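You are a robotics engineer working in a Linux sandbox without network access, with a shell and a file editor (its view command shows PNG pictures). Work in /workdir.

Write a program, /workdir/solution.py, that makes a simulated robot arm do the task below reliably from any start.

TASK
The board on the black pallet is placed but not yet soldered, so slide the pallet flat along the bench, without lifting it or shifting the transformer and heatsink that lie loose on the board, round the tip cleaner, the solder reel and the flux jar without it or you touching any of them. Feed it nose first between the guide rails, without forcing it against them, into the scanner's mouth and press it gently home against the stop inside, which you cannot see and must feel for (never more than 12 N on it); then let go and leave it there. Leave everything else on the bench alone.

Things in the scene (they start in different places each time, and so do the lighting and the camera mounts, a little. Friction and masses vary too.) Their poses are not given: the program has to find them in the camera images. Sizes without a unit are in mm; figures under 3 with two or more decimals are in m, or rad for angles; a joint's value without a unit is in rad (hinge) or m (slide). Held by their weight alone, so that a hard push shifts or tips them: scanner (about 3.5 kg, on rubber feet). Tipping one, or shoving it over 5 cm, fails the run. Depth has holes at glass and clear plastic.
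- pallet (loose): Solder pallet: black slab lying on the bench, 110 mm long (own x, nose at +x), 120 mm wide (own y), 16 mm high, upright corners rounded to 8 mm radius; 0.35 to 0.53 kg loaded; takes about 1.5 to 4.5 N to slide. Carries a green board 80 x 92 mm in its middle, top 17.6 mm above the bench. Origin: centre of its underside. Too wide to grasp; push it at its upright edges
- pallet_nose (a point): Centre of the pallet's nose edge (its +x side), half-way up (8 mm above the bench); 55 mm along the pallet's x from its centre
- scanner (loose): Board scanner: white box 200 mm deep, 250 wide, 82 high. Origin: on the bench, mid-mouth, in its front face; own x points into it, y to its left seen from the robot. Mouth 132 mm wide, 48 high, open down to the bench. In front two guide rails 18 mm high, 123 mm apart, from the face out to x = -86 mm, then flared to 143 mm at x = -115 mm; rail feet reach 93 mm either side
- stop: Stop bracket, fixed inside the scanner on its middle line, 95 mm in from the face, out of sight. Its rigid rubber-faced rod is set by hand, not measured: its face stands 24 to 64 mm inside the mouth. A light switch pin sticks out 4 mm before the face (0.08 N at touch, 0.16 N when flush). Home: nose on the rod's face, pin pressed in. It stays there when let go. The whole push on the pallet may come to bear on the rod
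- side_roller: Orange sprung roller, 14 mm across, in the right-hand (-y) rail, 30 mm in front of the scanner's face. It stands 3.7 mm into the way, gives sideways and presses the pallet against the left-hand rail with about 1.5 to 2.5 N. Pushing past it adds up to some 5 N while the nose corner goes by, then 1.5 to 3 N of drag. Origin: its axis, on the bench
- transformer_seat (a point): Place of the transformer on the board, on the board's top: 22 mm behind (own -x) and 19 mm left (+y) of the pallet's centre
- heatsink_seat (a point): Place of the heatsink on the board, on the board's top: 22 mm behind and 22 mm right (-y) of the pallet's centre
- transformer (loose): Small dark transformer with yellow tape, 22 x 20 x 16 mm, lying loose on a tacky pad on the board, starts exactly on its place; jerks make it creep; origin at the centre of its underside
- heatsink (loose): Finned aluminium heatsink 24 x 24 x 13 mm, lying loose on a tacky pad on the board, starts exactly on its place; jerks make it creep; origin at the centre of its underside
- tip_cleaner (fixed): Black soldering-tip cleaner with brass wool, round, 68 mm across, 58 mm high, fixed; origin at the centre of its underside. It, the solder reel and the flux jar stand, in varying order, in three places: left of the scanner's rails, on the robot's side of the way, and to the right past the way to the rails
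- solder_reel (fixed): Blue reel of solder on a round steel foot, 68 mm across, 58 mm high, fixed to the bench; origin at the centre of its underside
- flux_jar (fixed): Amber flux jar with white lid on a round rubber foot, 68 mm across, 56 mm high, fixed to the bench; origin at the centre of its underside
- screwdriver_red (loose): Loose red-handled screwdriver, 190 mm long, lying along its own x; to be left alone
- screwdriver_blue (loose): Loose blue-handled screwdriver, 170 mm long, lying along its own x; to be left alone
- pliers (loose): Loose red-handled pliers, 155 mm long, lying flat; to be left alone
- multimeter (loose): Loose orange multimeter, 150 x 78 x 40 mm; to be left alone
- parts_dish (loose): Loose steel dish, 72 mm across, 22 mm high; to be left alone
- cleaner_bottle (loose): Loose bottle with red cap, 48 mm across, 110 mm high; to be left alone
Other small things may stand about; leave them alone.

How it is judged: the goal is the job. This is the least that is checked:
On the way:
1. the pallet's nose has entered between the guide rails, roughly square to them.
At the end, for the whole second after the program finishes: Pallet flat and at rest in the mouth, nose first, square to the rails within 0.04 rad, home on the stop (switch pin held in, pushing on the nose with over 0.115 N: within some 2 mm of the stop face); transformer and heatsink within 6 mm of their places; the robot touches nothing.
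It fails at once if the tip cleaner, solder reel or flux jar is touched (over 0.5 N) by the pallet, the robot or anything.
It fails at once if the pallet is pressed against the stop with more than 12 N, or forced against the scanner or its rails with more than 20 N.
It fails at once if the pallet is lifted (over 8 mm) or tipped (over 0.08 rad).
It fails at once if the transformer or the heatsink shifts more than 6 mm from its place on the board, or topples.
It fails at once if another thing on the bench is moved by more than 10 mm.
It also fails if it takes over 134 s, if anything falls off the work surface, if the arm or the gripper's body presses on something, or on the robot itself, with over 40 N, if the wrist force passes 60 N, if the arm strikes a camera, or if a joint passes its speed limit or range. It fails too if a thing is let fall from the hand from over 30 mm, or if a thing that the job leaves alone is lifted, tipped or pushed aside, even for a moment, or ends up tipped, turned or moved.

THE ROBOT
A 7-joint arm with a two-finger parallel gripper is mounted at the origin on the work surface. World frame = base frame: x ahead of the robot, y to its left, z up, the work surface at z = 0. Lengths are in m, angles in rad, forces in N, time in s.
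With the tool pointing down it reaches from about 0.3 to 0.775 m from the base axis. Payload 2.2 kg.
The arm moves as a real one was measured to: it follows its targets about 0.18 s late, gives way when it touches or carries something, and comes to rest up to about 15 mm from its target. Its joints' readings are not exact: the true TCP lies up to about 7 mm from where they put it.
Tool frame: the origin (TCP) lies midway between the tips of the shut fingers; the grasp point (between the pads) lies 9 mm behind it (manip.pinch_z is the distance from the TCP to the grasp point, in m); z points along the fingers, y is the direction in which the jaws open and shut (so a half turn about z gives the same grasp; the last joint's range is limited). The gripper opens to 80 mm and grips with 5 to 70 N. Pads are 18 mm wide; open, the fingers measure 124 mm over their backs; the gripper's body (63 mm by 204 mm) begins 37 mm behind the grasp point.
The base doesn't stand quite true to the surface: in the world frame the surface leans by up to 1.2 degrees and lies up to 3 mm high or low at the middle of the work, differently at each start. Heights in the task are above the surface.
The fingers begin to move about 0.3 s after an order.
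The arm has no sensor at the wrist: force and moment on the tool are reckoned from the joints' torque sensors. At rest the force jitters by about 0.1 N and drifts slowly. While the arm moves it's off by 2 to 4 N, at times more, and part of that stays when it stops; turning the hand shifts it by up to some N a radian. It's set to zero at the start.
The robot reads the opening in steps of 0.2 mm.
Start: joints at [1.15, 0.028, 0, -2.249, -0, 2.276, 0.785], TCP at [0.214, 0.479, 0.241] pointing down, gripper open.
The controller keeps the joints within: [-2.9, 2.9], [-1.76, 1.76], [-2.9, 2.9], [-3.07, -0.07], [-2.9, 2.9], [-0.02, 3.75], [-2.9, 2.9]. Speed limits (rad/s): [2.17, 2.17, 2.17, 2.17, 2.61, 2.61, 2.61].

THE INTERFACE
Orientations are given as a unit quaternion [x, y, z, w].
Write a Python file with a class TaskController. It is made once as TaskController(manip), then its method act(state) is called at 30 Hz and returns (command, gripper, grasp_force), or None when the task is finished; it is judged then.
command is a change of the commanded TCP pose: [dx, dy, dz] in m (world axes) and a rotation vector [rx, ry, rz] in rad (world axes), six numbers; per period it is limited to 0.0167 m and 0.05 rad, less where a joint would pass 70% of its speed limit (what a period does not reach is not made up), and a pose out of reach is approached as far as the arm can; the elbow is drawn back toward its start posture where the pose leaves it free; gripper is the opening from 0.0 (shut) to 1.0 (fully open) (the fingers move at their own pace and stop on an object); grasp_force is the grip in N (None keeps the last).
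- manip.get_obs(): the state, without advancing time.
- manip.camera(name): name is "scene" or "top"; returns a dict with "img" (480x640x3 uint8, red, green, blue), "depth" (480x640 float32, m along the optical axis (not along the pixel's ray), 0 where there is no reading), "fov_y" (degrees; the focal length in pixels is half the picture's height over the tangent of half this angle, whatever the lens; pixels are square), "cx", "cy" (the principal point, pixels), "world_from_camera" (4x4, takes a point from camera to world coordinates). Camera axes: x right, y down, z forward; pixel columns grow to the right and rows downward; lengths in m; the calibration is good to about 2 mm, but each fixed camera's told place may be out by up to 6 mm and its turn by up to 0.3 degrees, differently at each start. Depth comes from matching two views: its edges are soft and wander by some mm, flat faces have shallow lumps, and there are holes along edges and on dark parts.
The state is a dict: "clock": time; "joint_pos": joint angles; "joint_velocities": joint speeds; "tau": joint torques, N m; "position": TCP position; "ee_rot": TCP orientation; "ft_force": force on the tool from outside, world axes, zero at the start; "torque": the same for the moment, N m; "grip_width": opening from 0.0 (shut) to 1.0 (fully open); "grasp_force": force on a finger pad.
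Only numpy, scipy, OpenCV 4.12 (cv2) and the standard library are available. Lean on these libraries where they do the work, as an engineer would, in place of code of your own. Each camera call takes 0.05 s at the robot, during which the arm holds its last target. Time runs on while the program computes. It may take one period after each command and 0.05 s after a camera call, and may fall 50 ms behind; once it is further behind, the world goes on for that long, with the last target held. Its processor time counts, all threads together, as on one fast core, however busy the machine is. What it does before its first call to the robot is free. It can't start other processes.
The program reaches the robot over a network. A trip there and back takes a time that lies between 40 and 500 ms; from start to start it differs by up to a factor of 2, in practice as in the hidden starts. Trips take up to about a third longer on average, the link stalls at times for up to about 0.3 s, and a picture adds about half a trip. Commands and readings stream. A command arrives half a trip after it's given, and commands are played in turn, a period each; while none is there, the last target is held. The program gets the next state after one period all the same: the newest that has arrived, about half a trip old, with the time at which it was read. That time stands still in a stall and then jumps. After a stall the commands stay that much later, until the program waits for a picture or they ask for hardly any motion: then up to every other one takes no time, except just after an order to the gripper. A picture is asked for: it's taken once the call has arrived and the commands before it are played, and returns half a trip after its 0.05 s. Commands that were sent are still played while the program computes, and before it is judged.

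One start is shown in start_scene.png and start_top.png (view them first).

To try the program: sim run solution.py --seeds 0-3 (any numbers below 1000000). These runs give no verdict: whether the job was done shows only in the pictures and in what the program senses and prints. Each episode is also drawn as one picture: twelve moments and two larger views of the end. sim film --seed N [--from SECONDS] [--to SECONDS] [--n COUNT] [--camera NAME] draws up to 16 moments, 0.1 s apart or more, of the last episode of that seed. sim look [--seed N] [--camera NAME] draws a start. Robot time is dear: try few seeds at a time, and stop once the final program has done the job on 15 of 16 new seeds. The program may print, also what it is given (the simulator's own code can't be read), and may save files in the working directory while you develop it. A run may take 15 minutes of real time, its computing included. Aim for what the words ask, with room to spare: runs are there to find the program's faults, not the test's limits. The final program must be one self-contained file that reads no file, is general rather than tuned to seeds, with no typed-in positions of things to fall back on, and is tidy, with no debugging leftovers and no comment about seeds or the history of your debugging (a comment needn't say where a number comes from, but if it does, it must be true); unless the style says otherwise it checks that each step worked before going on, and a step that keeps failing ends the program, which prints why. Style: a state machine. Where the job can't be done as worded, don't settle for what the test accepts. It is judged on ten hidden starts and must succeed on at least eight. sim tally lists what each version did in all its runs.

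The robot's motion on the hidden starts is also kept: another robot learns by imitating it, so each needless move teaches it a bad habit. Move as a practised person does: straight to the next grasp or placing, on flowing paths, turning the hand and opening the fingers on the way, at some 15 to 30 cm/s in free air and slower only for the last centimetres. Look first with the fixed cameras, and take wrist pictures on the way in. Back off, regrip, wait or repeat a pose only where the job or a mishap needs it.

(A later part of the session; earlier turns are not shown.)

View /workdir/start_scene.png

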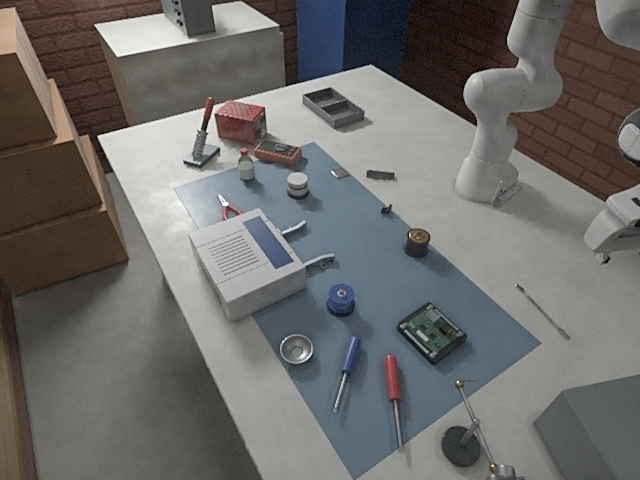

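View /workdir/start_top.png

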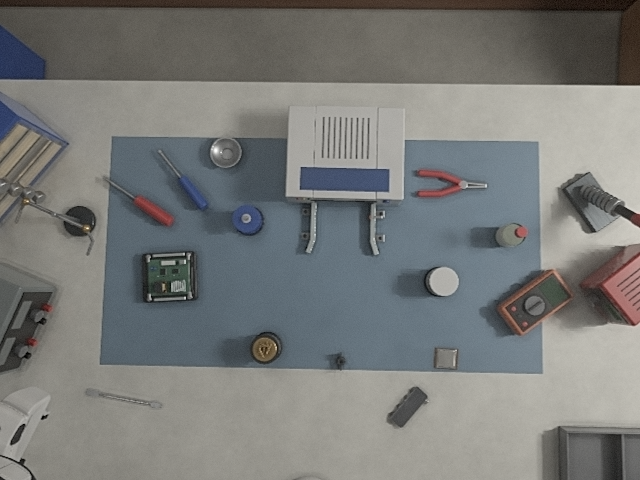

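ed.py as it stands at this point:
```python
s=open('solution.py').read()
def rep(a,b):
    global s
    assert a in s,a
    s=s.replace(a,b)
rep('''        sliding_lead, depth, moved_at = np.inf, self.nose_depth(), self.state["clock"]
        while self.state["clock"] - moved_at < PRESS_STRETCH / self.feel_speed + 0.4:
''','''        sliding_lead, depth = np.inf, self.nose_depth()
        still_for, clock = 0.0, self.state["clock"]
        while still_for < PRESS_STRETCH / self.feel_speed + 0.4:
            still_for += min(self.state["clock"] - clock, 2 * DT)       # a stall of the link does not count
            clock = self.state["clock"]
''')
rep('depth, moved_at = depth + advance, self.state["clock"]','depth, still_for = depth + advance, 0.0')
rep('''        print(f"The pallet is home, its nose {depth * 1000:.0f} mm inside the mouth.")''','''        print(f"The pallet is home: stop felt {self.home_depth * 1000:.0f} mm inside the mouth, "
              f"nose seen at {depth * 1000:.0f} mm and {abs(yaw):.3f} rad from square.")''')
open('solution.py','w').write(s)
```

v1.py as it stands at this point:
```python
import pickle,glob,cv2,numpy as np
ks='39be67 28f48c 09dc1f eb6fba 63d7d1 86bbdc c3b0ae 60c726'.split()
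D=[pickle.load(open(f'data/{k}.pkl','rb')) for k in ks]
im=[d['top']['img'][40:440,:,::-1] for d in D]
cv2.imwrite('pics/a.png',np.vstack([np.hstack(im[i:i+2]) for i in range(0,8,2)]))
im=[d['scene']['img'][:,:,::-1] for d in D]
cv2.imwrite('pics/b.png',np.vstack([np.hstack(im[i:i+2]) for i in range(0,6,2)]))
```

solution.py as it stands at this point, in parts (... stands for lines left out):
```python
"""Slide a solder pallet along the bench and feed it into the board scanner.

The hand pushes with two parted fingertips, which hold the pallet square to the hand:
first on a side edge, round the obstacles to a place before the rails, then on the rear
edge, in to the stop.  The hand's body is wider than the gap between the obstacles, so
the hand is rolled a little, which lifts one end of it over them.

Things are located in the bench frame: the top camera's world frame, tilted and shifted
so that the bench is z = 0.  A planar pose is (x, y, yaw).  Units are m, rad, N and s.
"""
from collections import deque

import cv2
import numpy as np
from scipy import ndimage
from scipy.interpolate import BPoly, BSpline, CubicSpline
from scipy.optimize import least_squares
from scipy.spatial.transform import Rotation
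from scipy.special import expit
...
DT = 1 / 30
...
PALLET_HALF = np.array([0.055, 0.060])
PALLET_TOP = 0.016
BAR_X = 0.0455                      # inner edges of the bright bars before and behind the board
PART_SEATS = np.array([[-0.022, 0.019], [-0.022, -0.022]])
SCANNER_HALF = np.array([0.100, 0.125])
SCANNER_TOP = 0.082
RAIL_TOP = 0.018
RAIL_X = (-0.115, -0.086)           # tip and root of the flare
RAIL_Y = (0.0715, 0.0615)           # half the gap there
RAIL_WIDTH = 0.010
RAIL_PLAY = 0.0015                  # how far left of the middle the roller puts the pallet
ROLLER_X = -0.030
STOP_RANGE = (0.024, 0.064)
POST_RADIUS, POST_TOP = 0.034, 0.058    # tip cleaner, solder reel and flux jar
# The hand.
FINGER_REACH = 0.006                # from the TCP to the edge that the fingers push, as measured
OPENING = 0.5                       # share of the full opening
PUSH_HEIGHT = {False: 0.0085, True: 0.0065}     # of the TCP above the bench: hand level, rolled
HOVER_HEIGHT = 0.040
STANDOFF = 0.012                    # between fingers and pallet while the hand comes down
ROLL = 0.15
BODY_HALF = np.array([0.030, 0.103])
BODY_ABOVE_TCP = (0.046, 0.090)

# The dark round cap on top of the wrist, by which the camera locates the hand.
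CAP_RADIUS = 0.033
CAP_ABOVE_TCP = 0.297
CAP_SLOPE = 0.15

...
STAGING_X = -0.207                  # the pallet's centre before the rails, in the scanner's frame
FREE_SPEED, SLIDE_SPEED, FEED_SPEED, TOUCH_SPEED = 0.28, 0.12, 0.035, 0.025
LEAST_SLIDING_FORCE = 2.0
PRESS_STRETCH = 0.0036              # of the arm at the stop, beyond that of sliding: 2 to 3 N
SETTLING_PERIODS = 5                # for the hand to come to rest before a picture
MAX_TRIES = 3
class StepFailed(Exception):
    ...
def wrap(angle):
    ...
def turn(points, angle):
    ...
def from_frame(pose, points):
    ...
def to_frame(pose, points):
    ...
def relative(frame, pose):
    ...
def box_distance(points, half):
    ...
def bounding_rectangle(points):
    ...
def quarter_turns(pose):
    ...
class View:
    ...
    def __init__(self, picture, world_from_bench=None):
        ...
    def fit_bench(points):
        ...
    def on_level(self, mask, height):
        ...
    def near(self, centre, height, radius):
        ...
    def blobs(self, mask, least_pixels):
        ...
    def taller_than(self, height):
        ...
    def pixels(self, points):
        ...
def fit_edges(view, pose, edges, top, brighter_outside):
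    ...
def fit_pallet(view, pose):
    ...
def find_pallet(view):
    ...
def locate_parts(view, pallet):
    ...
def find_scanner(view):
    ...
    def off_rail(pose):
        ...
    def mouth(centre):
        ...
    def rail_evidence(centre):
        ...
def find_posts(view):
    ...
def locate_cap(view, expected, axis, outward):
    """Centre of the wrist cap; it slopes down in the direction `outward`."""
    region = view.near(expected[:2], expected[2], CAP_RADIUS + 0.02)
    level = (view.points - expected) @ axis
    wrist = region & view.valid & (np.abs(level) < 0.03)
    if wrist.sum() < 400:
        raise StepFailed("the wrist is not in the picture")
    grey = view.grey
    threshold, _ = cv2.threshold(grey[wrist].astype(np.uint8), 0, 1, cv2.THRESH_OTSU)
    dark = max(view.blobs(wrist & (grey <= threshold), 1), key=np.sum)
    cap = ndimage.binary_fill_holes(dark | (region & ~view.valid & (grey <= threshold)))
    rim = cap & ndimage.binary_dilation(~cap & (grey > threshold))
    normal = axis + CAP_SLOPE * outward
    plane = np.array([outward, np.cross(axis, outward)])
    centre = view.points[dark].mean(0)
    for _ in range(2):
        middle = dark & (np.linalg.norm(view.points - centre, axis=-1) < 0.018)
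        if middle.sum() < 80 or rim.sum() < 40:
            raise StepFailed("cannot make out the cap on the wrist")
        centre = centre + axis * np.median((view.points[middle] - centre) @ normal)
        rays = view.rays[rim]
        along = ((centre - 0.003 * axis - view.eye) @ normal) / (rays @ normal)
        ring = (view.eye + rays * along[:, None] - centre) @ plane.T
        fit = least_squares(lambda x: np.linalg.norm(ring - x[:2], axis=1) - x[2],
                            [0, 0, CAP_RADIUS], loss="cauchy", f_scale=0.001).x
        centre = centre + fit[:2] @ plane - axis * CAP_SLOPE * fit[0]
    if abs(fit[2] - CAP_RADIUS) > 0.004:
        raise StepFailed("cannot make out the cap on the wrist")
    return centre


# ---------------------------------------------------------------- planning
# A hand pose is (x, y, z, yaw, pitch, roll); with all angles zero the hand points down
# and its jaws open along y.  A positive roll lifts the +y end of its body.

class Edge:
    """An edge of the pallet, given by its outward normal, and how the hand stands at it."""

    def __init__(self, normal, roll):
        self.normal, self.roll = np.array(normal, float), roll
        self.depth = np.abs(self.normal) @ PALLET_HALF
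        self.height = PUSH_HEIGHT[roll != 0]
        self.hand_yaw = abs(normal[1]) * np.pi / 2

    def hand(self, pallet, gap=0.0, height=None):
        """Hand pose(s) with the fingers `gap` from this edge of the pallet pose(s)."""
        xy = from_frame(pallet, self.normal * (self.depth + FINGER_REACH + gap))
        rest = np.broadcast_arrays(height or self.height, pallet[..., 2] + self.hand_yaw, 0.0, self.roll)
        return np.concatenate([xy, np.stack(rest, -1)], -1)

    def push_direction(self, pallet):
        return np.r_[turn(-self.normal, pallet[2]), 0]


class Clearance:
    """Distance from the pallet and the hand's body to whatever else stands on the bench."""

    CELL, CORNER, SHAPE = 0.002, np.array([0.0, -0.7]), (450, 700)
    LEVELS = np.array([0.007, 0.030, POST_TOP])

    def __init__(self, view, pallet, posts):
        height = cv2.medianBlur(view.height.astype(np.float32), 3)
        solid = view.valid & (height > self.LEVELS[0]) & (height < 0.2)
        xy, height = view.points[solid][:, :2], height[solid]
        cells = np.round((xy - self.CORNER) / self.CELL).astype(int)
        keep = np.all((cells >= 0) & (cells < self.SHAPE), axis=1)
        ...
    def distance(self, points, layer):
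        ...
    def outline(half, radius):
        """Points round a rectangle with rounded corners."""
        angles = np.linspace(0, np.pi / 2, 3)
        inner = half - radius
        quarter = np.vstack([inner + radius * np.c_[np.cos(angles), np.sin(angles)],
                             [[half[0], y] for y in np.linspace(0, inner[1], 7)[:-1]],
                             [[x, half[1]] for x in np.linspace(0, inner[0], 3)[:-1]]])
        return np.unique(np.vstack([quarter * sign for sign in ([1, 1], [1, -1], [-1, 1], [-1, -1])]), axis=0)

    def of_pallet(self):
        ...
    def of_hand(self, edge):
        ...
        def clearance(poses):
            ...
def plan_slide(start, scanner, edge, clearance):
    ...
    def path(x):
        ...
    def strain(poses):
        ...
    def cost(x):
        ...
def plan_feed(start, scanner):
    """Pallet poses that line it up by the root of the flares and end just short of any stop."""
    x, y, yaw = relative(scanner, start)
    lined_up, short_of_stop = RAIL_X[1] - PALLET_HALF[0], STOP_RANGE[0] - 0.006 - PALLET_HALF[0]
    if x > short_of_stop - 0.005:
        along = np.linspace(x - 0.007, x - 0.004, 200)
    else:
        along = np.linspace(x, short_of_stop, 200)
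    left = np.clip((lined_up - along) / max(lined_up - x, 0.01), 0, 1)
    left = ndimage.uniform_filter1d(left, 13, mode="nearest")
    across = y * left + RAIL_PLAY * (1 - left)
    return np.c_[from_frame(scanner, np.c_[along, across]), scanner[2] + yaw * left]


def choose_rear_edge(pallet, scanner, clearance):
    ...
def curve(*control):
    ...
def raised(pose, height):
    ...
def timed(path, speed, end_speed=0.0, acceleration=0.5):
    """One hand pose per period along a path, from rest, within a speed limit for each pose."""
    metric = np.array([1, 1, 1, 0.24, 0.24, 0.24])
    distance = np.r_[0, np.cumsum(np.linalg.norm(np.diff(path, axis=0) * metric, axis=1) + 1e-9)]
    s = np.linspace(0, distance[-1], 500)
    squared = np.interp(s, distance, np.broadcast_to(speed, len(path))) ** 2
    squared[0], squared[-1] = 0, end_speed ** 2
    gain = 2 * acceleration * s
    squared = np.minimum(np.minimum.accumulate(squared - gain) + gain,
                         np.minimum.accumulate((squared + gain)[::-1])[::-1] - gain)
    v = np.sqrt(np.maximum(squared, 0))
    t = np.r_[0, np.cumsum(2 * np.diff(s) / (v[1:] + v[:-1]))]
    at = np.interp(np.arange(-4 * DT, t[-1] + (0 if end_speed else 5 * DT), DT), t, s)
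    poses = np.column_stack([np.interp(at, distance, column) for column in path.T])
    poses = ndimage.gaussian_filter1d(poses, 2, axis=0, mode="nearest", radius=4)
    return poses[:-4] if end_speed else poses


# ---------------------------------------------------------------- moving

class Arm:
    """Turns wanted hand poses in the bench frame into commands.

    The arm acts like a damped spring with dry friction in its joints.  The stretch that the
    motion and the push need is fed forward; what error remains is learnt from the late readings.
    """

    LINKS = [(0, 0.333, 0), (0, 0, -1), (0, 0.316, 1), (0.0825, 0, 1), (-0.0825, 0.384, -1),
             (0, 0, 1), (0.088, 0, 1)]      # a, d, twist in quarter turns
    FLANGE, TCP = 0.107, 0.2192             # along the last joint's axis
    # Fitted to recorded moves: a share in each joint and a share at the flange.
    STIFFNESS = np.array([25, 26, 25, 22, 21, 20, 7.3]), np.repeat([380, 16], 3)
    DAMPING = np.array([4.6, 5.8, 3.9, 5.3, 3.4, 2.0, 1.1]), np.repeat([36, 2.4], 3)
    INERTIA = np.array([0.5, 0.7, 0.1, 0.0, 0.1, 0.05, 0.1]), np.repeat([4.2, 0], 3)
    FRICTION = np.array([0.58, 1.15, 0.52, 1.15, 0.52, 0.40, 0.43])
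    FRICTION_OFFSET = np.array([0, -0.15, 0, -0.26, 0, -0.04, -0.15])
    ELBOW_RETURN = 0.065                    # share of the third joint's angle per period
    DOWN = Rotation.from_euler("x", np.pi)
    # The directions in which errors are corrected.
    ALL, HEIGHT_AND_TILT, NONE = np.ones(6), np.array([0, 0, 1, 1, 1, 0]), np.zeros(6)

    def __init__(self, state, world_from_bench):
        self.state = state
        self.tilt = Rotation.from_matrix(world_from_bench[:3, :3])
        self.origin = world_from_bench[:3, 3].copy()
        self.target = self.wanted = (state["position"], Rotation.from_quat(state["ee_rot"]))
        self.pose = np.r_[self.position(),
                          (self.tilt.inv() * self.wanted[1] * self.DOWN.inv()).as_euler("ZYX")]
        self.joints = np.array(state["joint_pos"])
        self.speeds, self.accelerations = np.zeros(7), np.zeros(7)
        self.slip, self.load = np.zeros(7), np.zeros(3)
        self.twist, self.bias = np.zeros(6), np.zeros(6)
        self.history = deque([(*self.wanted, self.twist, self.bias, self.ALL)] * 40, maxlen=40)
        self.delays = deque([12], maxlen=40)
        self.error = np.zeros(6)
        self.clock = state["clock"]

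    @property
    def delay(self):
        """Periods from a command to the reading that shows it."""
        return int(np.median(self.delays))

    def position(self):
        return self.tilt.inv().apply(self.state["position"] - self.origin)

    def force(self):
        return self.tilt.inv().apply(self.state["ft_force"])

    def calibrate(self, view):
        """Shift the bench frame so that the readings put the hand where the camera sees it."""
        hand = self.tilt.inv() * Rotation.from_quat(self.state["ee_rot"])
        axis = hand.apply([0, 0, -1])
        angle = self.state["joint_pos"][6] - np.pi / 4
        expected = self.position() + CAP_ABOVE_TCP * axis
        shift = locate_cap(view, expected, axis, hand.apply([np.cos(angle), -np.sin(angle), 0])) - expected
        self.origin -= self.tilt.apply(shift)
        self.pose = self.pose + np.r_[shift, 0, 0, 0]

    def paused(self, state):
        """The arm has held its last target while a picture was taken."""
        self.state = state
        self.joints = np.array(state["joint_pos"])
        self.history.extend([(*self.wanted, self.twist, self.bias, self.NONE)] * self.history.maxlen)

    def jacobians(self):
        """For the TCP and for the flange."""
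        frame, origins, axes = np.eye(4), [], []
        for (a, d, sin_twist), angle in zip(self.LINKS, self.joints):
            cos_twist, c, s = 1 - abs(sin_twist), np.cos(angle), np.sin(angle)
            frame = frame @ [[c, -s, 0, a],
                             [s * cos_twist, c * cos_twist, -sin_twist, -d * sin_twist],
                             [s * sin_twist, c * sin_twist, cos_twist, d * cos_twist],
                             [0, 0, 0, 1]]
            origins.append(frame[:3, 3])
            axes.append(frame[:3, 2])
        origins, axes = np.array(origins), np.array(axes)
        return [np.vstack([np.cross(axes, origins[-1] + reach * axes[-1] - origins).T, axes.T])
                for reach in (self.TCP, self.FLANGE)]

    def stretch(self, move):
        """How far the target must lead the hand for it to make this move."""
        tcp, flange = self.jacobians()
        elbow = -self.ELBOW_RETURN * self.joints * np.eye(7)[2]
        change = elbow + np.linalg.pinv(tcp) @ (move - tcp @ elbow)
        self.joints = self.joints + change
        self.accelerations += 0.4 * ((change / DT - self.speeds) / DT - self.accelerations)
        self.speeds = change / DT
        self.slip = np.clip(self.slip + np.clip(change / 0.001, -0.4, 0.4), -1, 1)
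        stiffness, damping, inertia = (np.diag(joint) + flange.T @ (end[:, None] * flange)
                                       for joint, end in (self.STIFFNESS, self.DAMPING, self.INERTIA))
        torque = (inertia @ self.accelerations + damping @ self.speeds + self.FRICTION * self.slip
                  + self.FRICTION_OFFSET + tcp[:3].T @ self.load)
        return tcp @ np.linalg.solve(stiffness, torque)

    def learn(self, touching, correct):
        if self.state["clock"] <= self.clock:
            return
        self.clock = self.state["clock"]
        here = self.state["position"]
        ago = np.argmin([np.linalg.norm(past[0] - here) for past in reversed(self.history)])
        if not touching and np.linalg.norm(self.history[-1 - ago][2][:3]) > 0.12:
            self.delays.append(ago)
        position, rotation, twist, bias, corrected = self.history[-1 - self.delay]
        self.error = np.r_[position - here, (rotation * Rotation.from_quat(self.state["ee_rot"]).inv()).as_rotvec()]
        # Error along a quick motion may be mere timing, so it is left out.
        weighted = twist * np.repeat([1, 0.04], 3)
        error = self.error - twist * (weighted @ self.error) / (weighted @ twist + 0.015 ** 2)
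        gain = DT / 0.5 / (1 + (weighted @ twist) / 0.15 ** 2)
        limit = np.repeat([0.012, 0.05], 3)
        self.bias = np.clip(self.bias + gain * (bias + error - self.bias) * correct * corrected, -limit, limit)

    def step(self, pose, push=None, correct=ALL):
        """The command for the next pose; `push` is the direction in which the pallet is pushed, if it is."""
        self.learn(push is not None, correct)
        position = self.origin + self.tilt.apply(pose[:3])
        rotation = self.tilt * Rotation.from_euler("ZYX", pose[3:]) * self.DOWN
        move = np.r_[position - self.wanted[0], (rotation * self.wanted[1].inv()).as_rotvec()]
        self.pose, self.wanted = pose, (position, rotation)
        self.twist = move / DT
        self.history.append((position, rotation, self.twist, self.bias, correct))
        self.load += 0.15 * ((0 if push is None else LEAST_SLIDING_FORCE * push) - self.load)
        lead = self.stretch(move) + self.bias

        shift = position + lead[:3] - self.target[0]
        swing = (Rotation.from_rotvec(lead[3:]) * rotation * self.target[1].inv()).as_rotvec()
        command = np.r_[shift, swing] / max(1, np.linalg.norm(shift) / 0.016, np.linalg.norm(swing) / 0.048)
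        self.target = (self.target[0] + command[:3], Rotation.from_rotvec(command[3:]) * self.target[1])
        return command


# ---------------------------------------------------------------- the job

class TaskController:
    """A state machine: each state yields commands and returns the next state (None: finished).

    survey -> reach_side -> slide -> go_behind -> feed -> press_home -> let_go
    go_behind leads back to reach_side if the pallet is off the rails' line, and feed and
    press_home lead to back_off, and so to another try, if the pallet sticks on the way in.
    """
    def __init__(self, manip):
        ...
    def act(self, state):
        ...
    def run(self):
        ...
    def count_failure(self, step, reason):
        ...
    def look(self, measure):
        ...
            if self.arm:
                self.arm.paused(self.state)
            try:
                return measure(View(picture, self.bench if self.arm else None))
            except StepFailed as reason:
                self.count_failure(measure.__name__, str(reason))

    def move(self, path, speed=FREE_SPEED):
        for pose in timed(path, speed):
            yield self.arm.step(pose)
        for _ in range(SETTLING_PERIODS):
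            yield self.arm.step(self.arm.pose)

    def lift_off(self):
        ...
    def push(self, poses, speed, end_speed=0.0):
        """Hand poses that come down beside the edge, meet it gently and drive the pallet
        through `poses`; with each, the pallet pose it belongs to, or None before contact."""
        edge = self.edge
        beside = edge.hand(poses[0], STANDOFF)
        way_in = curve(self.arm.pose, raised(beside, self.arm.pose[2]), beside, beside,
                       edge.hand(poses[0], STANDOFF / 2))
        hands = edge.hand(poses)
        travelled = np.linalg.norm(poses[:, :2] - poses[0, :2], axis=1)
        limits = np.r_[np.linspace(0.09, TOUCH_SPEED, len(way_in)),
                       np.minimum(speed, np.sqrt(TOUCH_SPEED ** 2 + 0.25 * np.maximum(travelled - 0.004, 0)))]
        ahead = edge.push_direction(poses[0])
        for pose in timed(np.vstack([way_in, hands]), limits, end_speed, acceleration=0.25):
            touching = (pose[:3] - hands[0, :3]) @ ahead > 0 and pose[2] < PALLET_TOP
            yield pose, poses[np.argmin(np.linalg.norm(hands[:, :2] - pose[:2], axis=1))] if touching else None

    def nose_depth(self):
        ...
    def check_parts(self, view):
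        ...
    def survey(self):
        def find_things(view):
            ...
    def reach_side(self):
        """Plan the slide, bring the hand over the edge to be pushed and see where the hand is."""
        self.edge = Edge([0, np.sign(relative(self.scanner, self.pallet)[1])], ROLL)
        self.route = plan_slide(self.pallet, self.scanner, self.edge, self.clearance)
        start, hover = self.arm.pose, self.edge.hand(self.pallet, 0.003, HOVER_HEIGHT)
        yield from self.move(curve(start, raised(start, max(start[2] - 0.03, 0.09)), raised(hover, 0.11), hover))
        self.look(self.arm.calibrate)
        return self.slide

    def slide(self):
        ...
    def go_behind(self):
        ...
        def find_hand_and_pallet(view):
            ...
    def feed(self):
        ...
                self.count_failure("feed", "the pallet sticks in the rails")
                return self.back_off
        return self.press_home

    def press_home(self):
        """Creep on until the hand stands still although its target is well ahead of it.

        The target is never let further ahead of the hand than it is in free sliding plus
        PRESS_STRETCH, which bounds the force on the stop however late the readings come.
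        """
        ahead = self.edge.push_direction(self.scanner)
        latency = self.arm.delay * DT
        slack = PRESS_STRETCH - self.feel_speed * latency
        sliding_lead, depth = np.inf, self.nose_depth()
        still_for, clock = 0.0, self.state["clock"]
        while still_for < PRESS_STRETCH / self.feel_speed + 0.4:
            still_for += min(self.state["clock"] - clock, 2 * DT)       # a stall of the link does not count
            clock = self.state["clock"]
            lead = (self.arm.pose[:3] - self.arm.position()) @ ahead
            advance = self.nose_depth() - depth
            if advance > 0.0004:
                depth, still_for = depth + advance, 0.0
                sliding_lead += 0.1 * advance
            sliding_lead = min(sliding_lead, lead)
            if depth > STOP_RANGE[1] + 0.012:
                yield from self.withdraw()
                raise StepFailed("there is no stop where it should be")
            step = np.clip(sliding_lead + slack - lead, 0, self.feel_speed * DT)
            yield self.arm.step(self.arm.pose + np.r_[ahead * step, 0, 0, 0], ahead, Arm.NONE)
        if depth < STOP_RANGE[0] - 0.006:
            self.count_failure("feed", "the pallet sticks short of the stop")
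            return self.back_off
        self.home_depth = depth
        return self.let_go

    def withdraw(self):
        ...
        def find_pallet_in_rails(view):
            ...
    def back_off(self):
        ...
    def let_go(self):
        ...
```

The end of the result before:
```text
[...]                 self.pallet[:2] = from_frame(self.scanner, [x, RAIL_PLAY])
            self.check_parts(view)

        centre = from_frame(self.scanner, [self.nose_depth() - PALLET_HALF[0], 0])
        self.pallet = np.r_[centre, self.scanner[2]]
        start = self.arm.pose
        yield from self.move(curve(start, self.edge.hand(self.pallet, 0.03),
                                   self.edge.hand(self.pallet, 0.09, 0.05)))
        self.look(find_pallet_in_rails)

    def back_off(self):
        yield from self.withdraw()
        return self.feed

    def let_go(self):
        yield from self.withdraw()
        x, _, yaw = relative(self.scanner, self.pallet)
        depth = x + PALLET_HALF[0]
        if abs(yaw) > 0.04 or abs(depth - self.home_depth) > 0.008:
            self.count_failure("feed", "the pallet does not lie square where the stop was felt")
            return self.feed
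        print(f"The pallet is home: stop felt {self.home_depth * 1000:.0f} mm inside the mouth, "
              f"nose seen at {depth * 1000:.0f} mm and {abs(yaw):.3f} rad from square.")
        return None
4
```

```bash
cd /workdir; cat > ed.py <<'E'
s=open('solution.py').read()
def rep(a,b):
    global s
    assert a in s,a
    s=s.replace(a,b)
rep("The hand's body is wider than the gap between the obstacles, so\nthe hand is rolled a little, which lifts one end of it over them.","The hand's body can be wider than the gap between the obstacles,\nso the hand is rolled a little, which lifts one end of it over them.")
rep("BODY_HALF = np.array([0.030, 0.103])\nBODY_ABOVE_TCP = (0.046, 0.090)","BODY_HALF = np.array([0.0315, 0.103])\nBODY_ABOVE_TCP = (0.046, 0.090)     # its underside and its shoulders")
rep('''    """Distance from the pallet and the hand's body to whatever else stands on the bench."""
''','''    """Distance from the pallet and the hand's body to whatever else stands on the bench.

    There is a map for each of LEVELS, of the things taller than that; each point of the
    body is looked up in the highest one that it passes over.
    """
''')
rep('''        return np.unique(np.vstack([quarter * sign for sign in ([1, 1], [1, -1], [-1, 1], [-1, -1])]), axis=0)''','''        return np.vstack([quarter * sign for sign in ([1, 1], [1, -1], [-1, 1], [-1, -1])])''')
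rep('''    if x > short_of_stop - 0.005:
''','''    if x > short_of_stop - 0.005:       # it may be on the stop already: end short of the pallet itself
''')
rep('''    def learn(self, touching, correct):
''','''    def learn(self, touching, correct):
        """Update the delay and the bias from the newest reading."""
''')
rep('''        self.error = np.r_[position - here, (rotation * Rotation.from_quat(self.state["ee_rot"]).inv()).as_rotvec()]
''','''        turned = rotation * Rotation.from_quat(self.state["ee_rot"]).inv()
        self.error = np.r_[position - here, turned.as_rotvec()]
''')
rep('''        gain = DT / 0.5 / (1 + (weighted @ twist) / 0.15 ** 2)
''','''        gain = correct * corrected * DT / 0.5 / (1 + (weighted @ twist) / 0.15 ** 2)
''')
rep(" * correct * corrected, -limit",", -limit")
rep('''        yield from self.move(curve(start, raised(start, max(start[2] - 0.03, 0.09)), raised(hover, 0.11), hover))''','''        leaving = raised(start, max(start[2] - 0.03, 0.09))
        yield from self.move(curve(start, leaving, raised(hover, 0.11), hover))''')
rep('''        limits = np.r_[np.linspace(0.09, TOUCH_SPEED, len(way_in)),
                       np.minimum(speed, np.sqrt(TOUCH_SPEED ** 2 + 0.25 * np.maximum(travelled - 0.004, 0)))]''','''        gathering = np.sqrt(TOUCH_SPEED ** 2 + 0.25 * np.maximum(travelled - 0.004, 0))
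        limits = np.r_[np.linspace(0.09, TOUCH_SPEED, len(way_in)), np.minimum(speed, gathering)]''')
rep('''            yield pose, poses[np.argmin(np.linalg.norm(hands[:, :2] - pose[:2], axis=1))] if touching else None''','''            nearest = np.argmin(np.linalg.norm(hands[:, :2] - pose[:2], axis=1))
            yield pose, poses[nearest] if touching else None''')
rep('''        The target is never let further ahead of the hand than it is in free sliding plus
        PRESS_STRETCH, which bounds the force on the stop however late the readings come.''','''        The target halts once it leads the hand's reading by a little more than it does in
        free sliding, so the stop stretches the arm by only about PRESS_STRETCH more.''')
rep('''    press_home lead to back_off, and so to another try, if the pallet sticks on the way in.
''','''    press_home lead to back_off, and so to another try, if the pallet sticks on the way in;
    let_go leads back to feed if the pallet does not lie as it should.
''')
rep("    def move(self, path, speed=FREE_SPEED):\n        for pose in timed(path, speed):","    def move(self, path):\n        for pose in timed(path, FREE_SPEED):")
open('solution.py','w').write(s)
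E
python3 ed.py; awk 'length>110' solution.py; python3 t11.py | grep -v "^(" && sim run solution.py --seeds 100-107
```

```text
{'survey': [33, 36, 36, 37], 'reach_side': [4, 4, 5, 5], 'slide': [4, 5, 5, 6], 'go_behind': [13, 13, 13, 13], 'parts': [9, 9, 9, 9], 'feed': [15, 18, 19, 19], 'press_home': [17, 18, 18, 19], 'let_go': [17, 18, 19, 19]}
Trying again: the pallet lies 25 mm off the rails' line.
The pallet is home: stop felt 50 mm inside the mouth, nose seen at 50 mm and 0.000 rad from square.
Trying again: the pallet lies 20 mm off the rails' line.
The pallet is home: stop felt 50 mm inside the mouth, nose seen at 50 mm and 0.000 rad from square.
Trying again: the pallet sticks in the rails.
The pallet is home: stop felt 50 mm inside the mouth, nose seen at 50 mm and 0.000 rad from square.
Trying again: the pallet sticks short of the stop.
The pallet is home: stop felt 50 mm inside the mouth, nose seen at 50 mm and 0.000 rad from square.
Trying again: the pallet does not lie square where the stop was felt.
The pallet is home: stop felt 50 mm inside the mouth, nose seen at 50 mm and 0.000 rad from square.
Stopped in press_home: there is no stop where it should be.
seed 100: ran (26.9 s, 0.26 s of it while the program computed)
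  peaks (forces smoothed over 0.04 s; joint_speed as a share of its limit): {'wrist_N': 6.26, 'joint_speed': 0.4}
  printed:
    The pallet is home: stop felt 40 mm inside the mouth, nose seen at 38 mm and 0.006 rad from square.
seed 101: ran (25.87 s, 0.39 s of it while the program computed)
  peaks (forces smoothed over 0.04 s; joint_speed as a share of its limit): {'wrist_N': 5.38, 'joint_speed': 0.37}
  printed:
    The pallet is home: stop felt 31 mm inside the mouth, nose seen at 30 mm and 0.004 rad from square.
seed 102: ran (28.15 s, 0.37 s of it while the program computed)
  peaks (forces smoothed over 0.04 s; joint_speed as a share of its limit): {'wrist_N': 5.08, 'joint_speed': 0.38}
  printed:
    The pallet is home: stop felt 33 mm inside the mouth, nose seen at 33 mm and 0.001 rad from square.
seed 103: ran (37.32 s, 0.26 s of it while the program computed)
  peaks (forces smoothed over 0.04 s; joint_speed as a share of its limit): {'wrist_N': 4.23, 'joint_speed': 0.49}
  printed:
    The pallet is home: stop felt 66 mm inside the mouth, nose seen at 64 mm and 0.007 rad from square.
seed 104: ran (26.57 s, 0.33 s of it while the program computed)
  peaks (forces smoothed over 0.04 s; joint_speed as a share of its limit): {'wrist_N': 7.13, 'joint_speed': 0.37}
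  printed:
    The pallet is home: stop felt 43 mm inside the mouth, nose seen at 42 mm and 0.007 rad from square.
seed 105: ran (27.47 s, 0.25 s of it while the program computed)
  peaks (forces smoothed over 0.04 s; joint_speed as a share of its limit): {'wrist_N': 4.97, 'joint_speed': 0.39}
  printed:
    The pallet is home: stop felt 51 mm inside the mouth, nose seen at 50 mm and 0.001 rad from square.
seed 106: ran (27.52 s, 0.27 s of it while the program computed)
  peaks (forces smoothed over 0.04 s; joint_speed as a share of its limit): {'wrist_N': 5.13, 'joint_speed': 0.34}
  printed:
    The pallet is home: stop felt 31 mm inside the mouth, nose seen at 31 mm and 0.001 rad from square.
seed 107: ran (25.38 s, 0.4 s of it while the program computed)
  peaks (forces smoothed over 0.04 s; joint_speed as a share of its limit): {'wrist_N': 6.3, 'joint_speed': 0.42}
  printed:
    The pallet is home: stop felt 31 mm inside the mouth, nose seen at 30 mm and 0.006 rad from square.
seed 100 drawn, picture: /workdir/pics/film_53_100.png
seed 101 drawn, picture: /workdir/pics/film_53_101.png
seed 102 drawn, picture: /workdir/pics/film_53_102.png
seed 103 drawn, picture: /workdir/pics/film_53_103.png
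seed 104 drawn, picture: /workdir/pics/film_53_104.png
seed 105 drawn, picture: /workdir/pics/film_53_105.png
seed 106 drawn, picture: /workdir/pics/film_53_106.png
seed 107 drawn, picture: /workdir/pics/film_53_107.png
8 run
```

```bash
cd /workdir; sim run solution.py --seeds 108-115 | grep -v printed: ; cat > m.py <<'E'
import cv2,glob,numpy as np
ims=[]
for s in range(100,116):
    f=sorted(glob.glob(f'pics/film_*_{s}.png'))[-1];im=cv2.imread(f)[675:1125,0:600];im=im[60:360,80:540].copy();cv2.putText(im,str(s),(5,20),0,.7,(0,255,255),2);ims.append(im)
cv2.imwrite('pics/b.png',np.vstack([np.hstack(ims[i:i+4]) for i in range(0,16,4)]))
E
python3 m.py; sim tally | tail -30
```

View /workdir/pics/b.png

View /workdir/pics/film_53_103.png

```text
seed 108: ran (24.81 s, 0.39 s of it while the program computed)
  peaks (forces smoothed over 0.04 s; joint_speed as a share of its limit): {'wrist_N': 6.36, 'joint_speed': 0.42}
    The pallet is home: stop felt 31 mm inside the mouth, nose seen at 29 mm and 0.002 rad from square.
seed 109: ran (26.34 s, 0.34 s of it while the program computed)
  peaks (forces smoothed over 0.04 s; joint_speed as a share of its limit): {'wrist_N': 6.15, 'joint_speed': 0.36}
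    The pallet is home: stop felt 34 mm inside the mouth, nose seen at 33 mm and 0.003 rad from square.
seed 110: ran (31.77 s, 0.33 s of it while the program computed)
  peaks (forces smoothed over 0.04 s; joint_speed as a share of its limit): {'wrist_N': 6.37, 'joint_speed': 0.38}
    The pallet is home: stop felt 63 mm inside the mouth, nose seen at 62 mm and 0.001 rad from square.
seed 111: ran (30.22 s, 0.33 s of it while the program computed)
  peaks (forces smoothed over 0.04 s; joint_speed as a share of its limit): {'wrist_N': 5.91, 'joint_speed': 0.59}
    The pallet is home: stop felt 61 mm inside the mouth, nose seen at 58 mm and 0.006 rad from square.
seed 112: ran (32.11 s, 0.25 s of it while the program computed)
  peaks (forces smoothed over 0.04 s; joint_speed as a share of its limit): {'wrist_N': 5.9, 'joint_speed': 0.36}
    The pallet is home: stop felt 61 mm inside the mouth, nose seen at 62 mm and 0.002 rad from square.
seed 113: ran (27.54 s, 0.24 s of it while the program computed)
  peaks (forces smoothed over 0.04 s; joint_speed as a share of its limit): {'wrist_N': 4.66, 'joint_speed': 0.38}
    The pallet is home: stop felt 39 mm inside the mouth, nose seen at 38 mm and 0.003 rad from square.
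seed 114: ran (29.55 s, 0.32 s of it while the program computed)
  peaks (forces smoothed over 0.04 s; joint_speed as a share of its limit): {'wrist_N': 6.01, 'joint_speed': 0.36}
    The pallet is home: stop felt 59 mm inside the mouth, nose seen at 57 mm and 0.001 rad from square.
seed 115: ran (27.12 s, 0.26 s of it while the program computed)
  peaks (forces smoothed over 0.04 s; joint_speed as a share of its limit): {'wrist_N': 5.79, 'joint_speed': 0.38}
    The pallet is home: stop felt 49 mm inside the mouth, nose seen at 48 mm and 0.003 rad from square.
seed 108 drawn, picture: /workdir/pics/film_61_108.png
seed 109 drawn, picture: /workdir/pics/film_61_109.png
seed 110 drawn, picture: /workdir/pics/film_61_110.png
seed 111 drawn, picture: /workdir/pics/film_61_111.png
seed 112 drawn, picture: /workdir/pics/film_61_112.png
seed 113 drawn, picture: /workdir/pics/film_61_113.png
seed 114 drawn, picture: /workdir/pics/film_61_114.png
seed 115 drawn, picture: /workdir/pics/film_61_115.png
8 run
version 1, grab.py: 8 runs, on seeds 0-7; peak wrist force 0 N, highest fall 0 mm, largest shift of a thing to be left alone 0 mm
version 2, exp1.py: 2 runs, on seeds 0-1; peak wrist force 18 N, highest fall 0 mm, largest shift of a thing to be left alone 0 mm
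version 3, grab.py: 24 runs, on seeds 8-31; peak wrist force 0 N, highest fall 0 mm, largest shift of a thing to be left alone 0 mm
version 4, dev.py: 1 runs, on seeds 0; peak wrist force 4 N, highest fall 0 mm, largest shift of a thing to be left alone 0 mm
version 5, dev.py: 2 runs, on seeds 0-1; peak wrist force 8 N, highest fall 0 mm, largest shift of a thing to be left alone 0 mm
version 6, dev.py: 4 runs, on seeds 2-5; peak wrist force 7 N, highest fall 0 mm, largest shift of a thing to be left alone 0 mm
version 7, dev.py: 4 runs, on seeds 9-10,17,24; peak wrist force 7 N, highest fall 0 mm, largest shift of a thing to be left alone 0 mm
version 8, solution.py as it stands: 16 runs, on seeds 100-115; peak wrist force 7 N, highest fall 0 mm, largest shift of a thing to be left alone 0 mm
```

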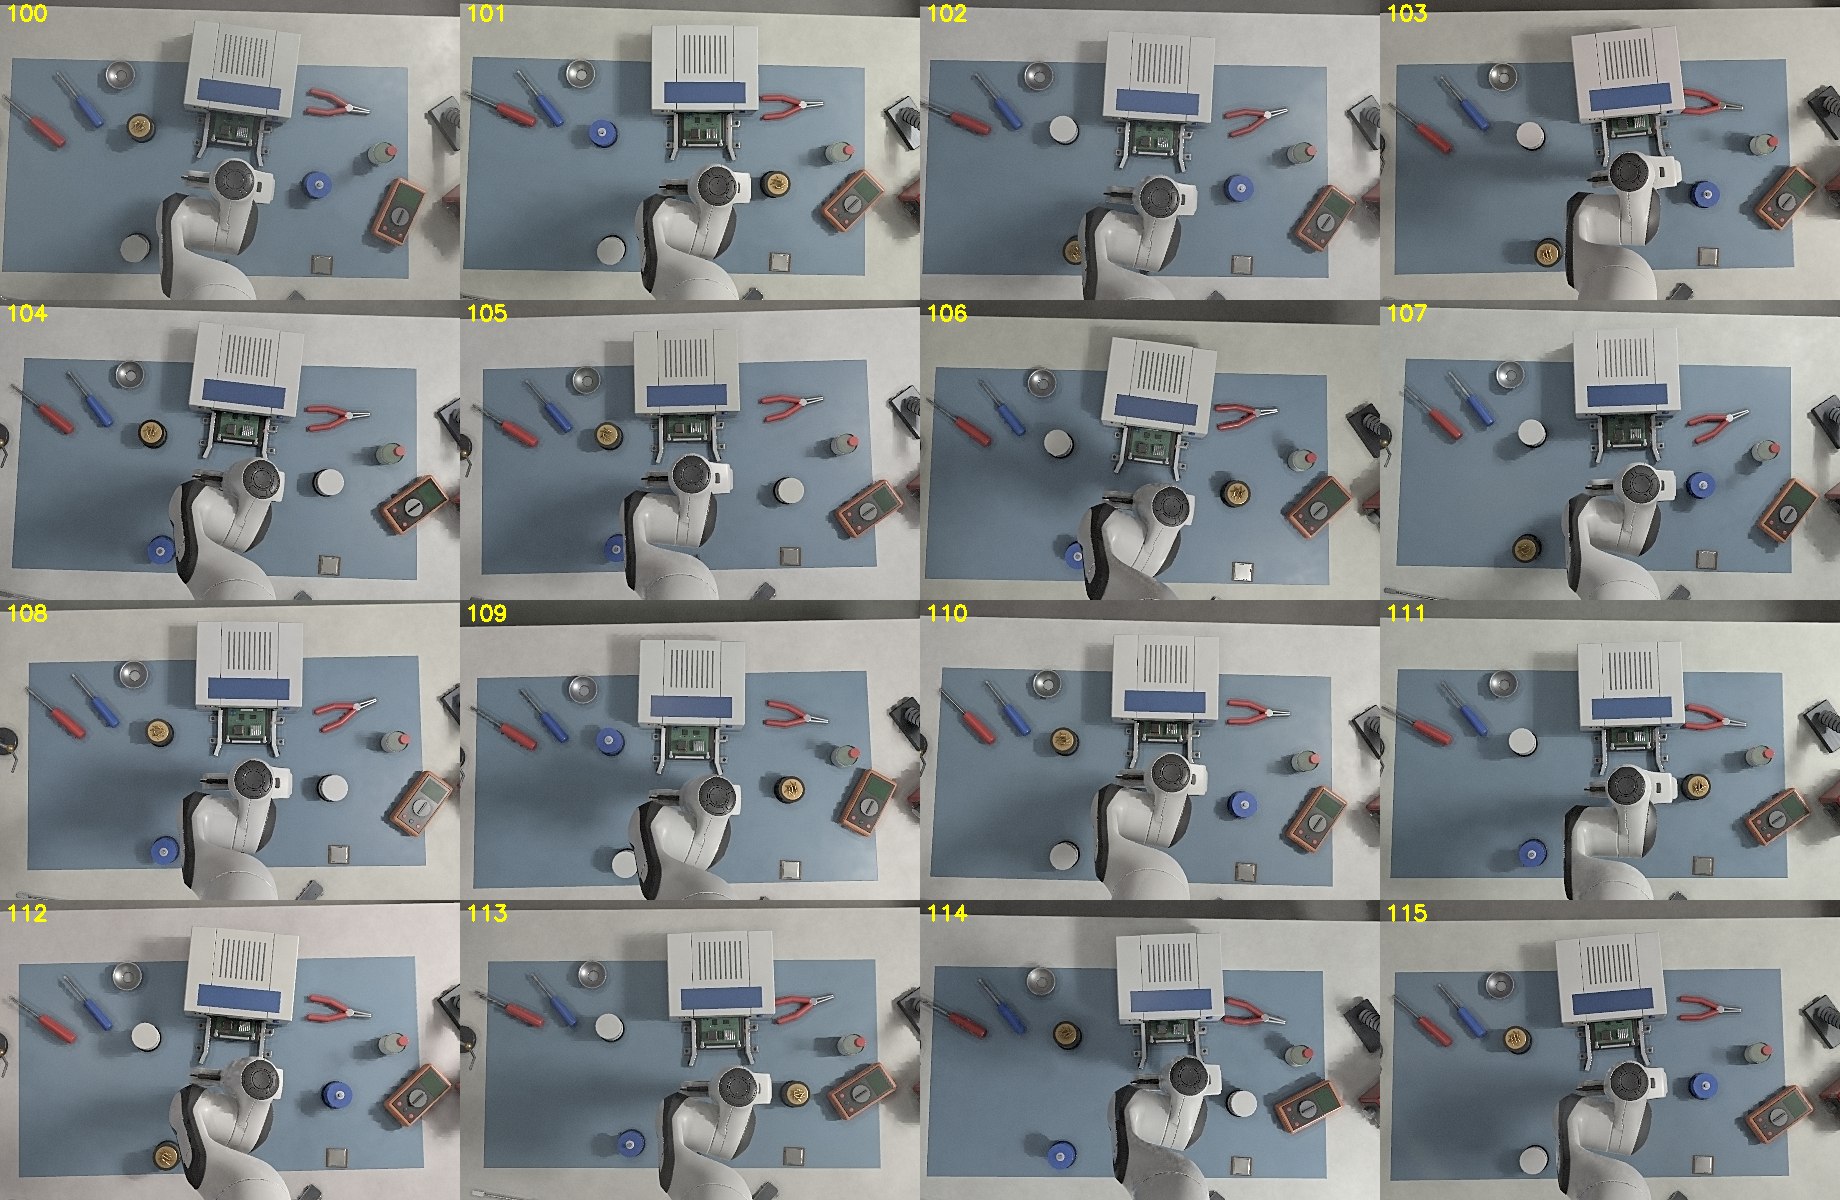

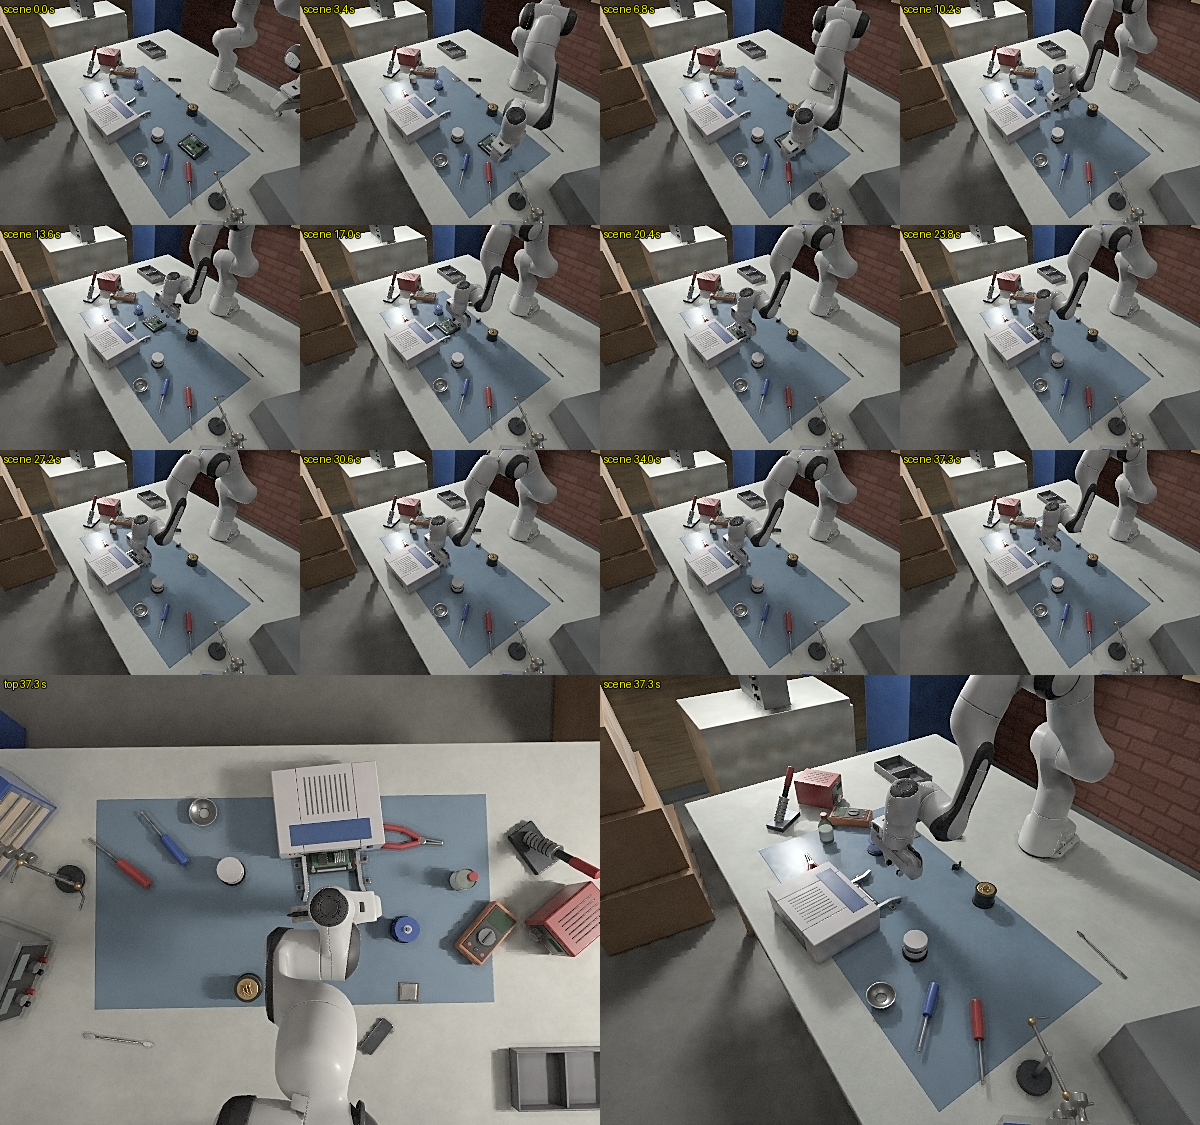

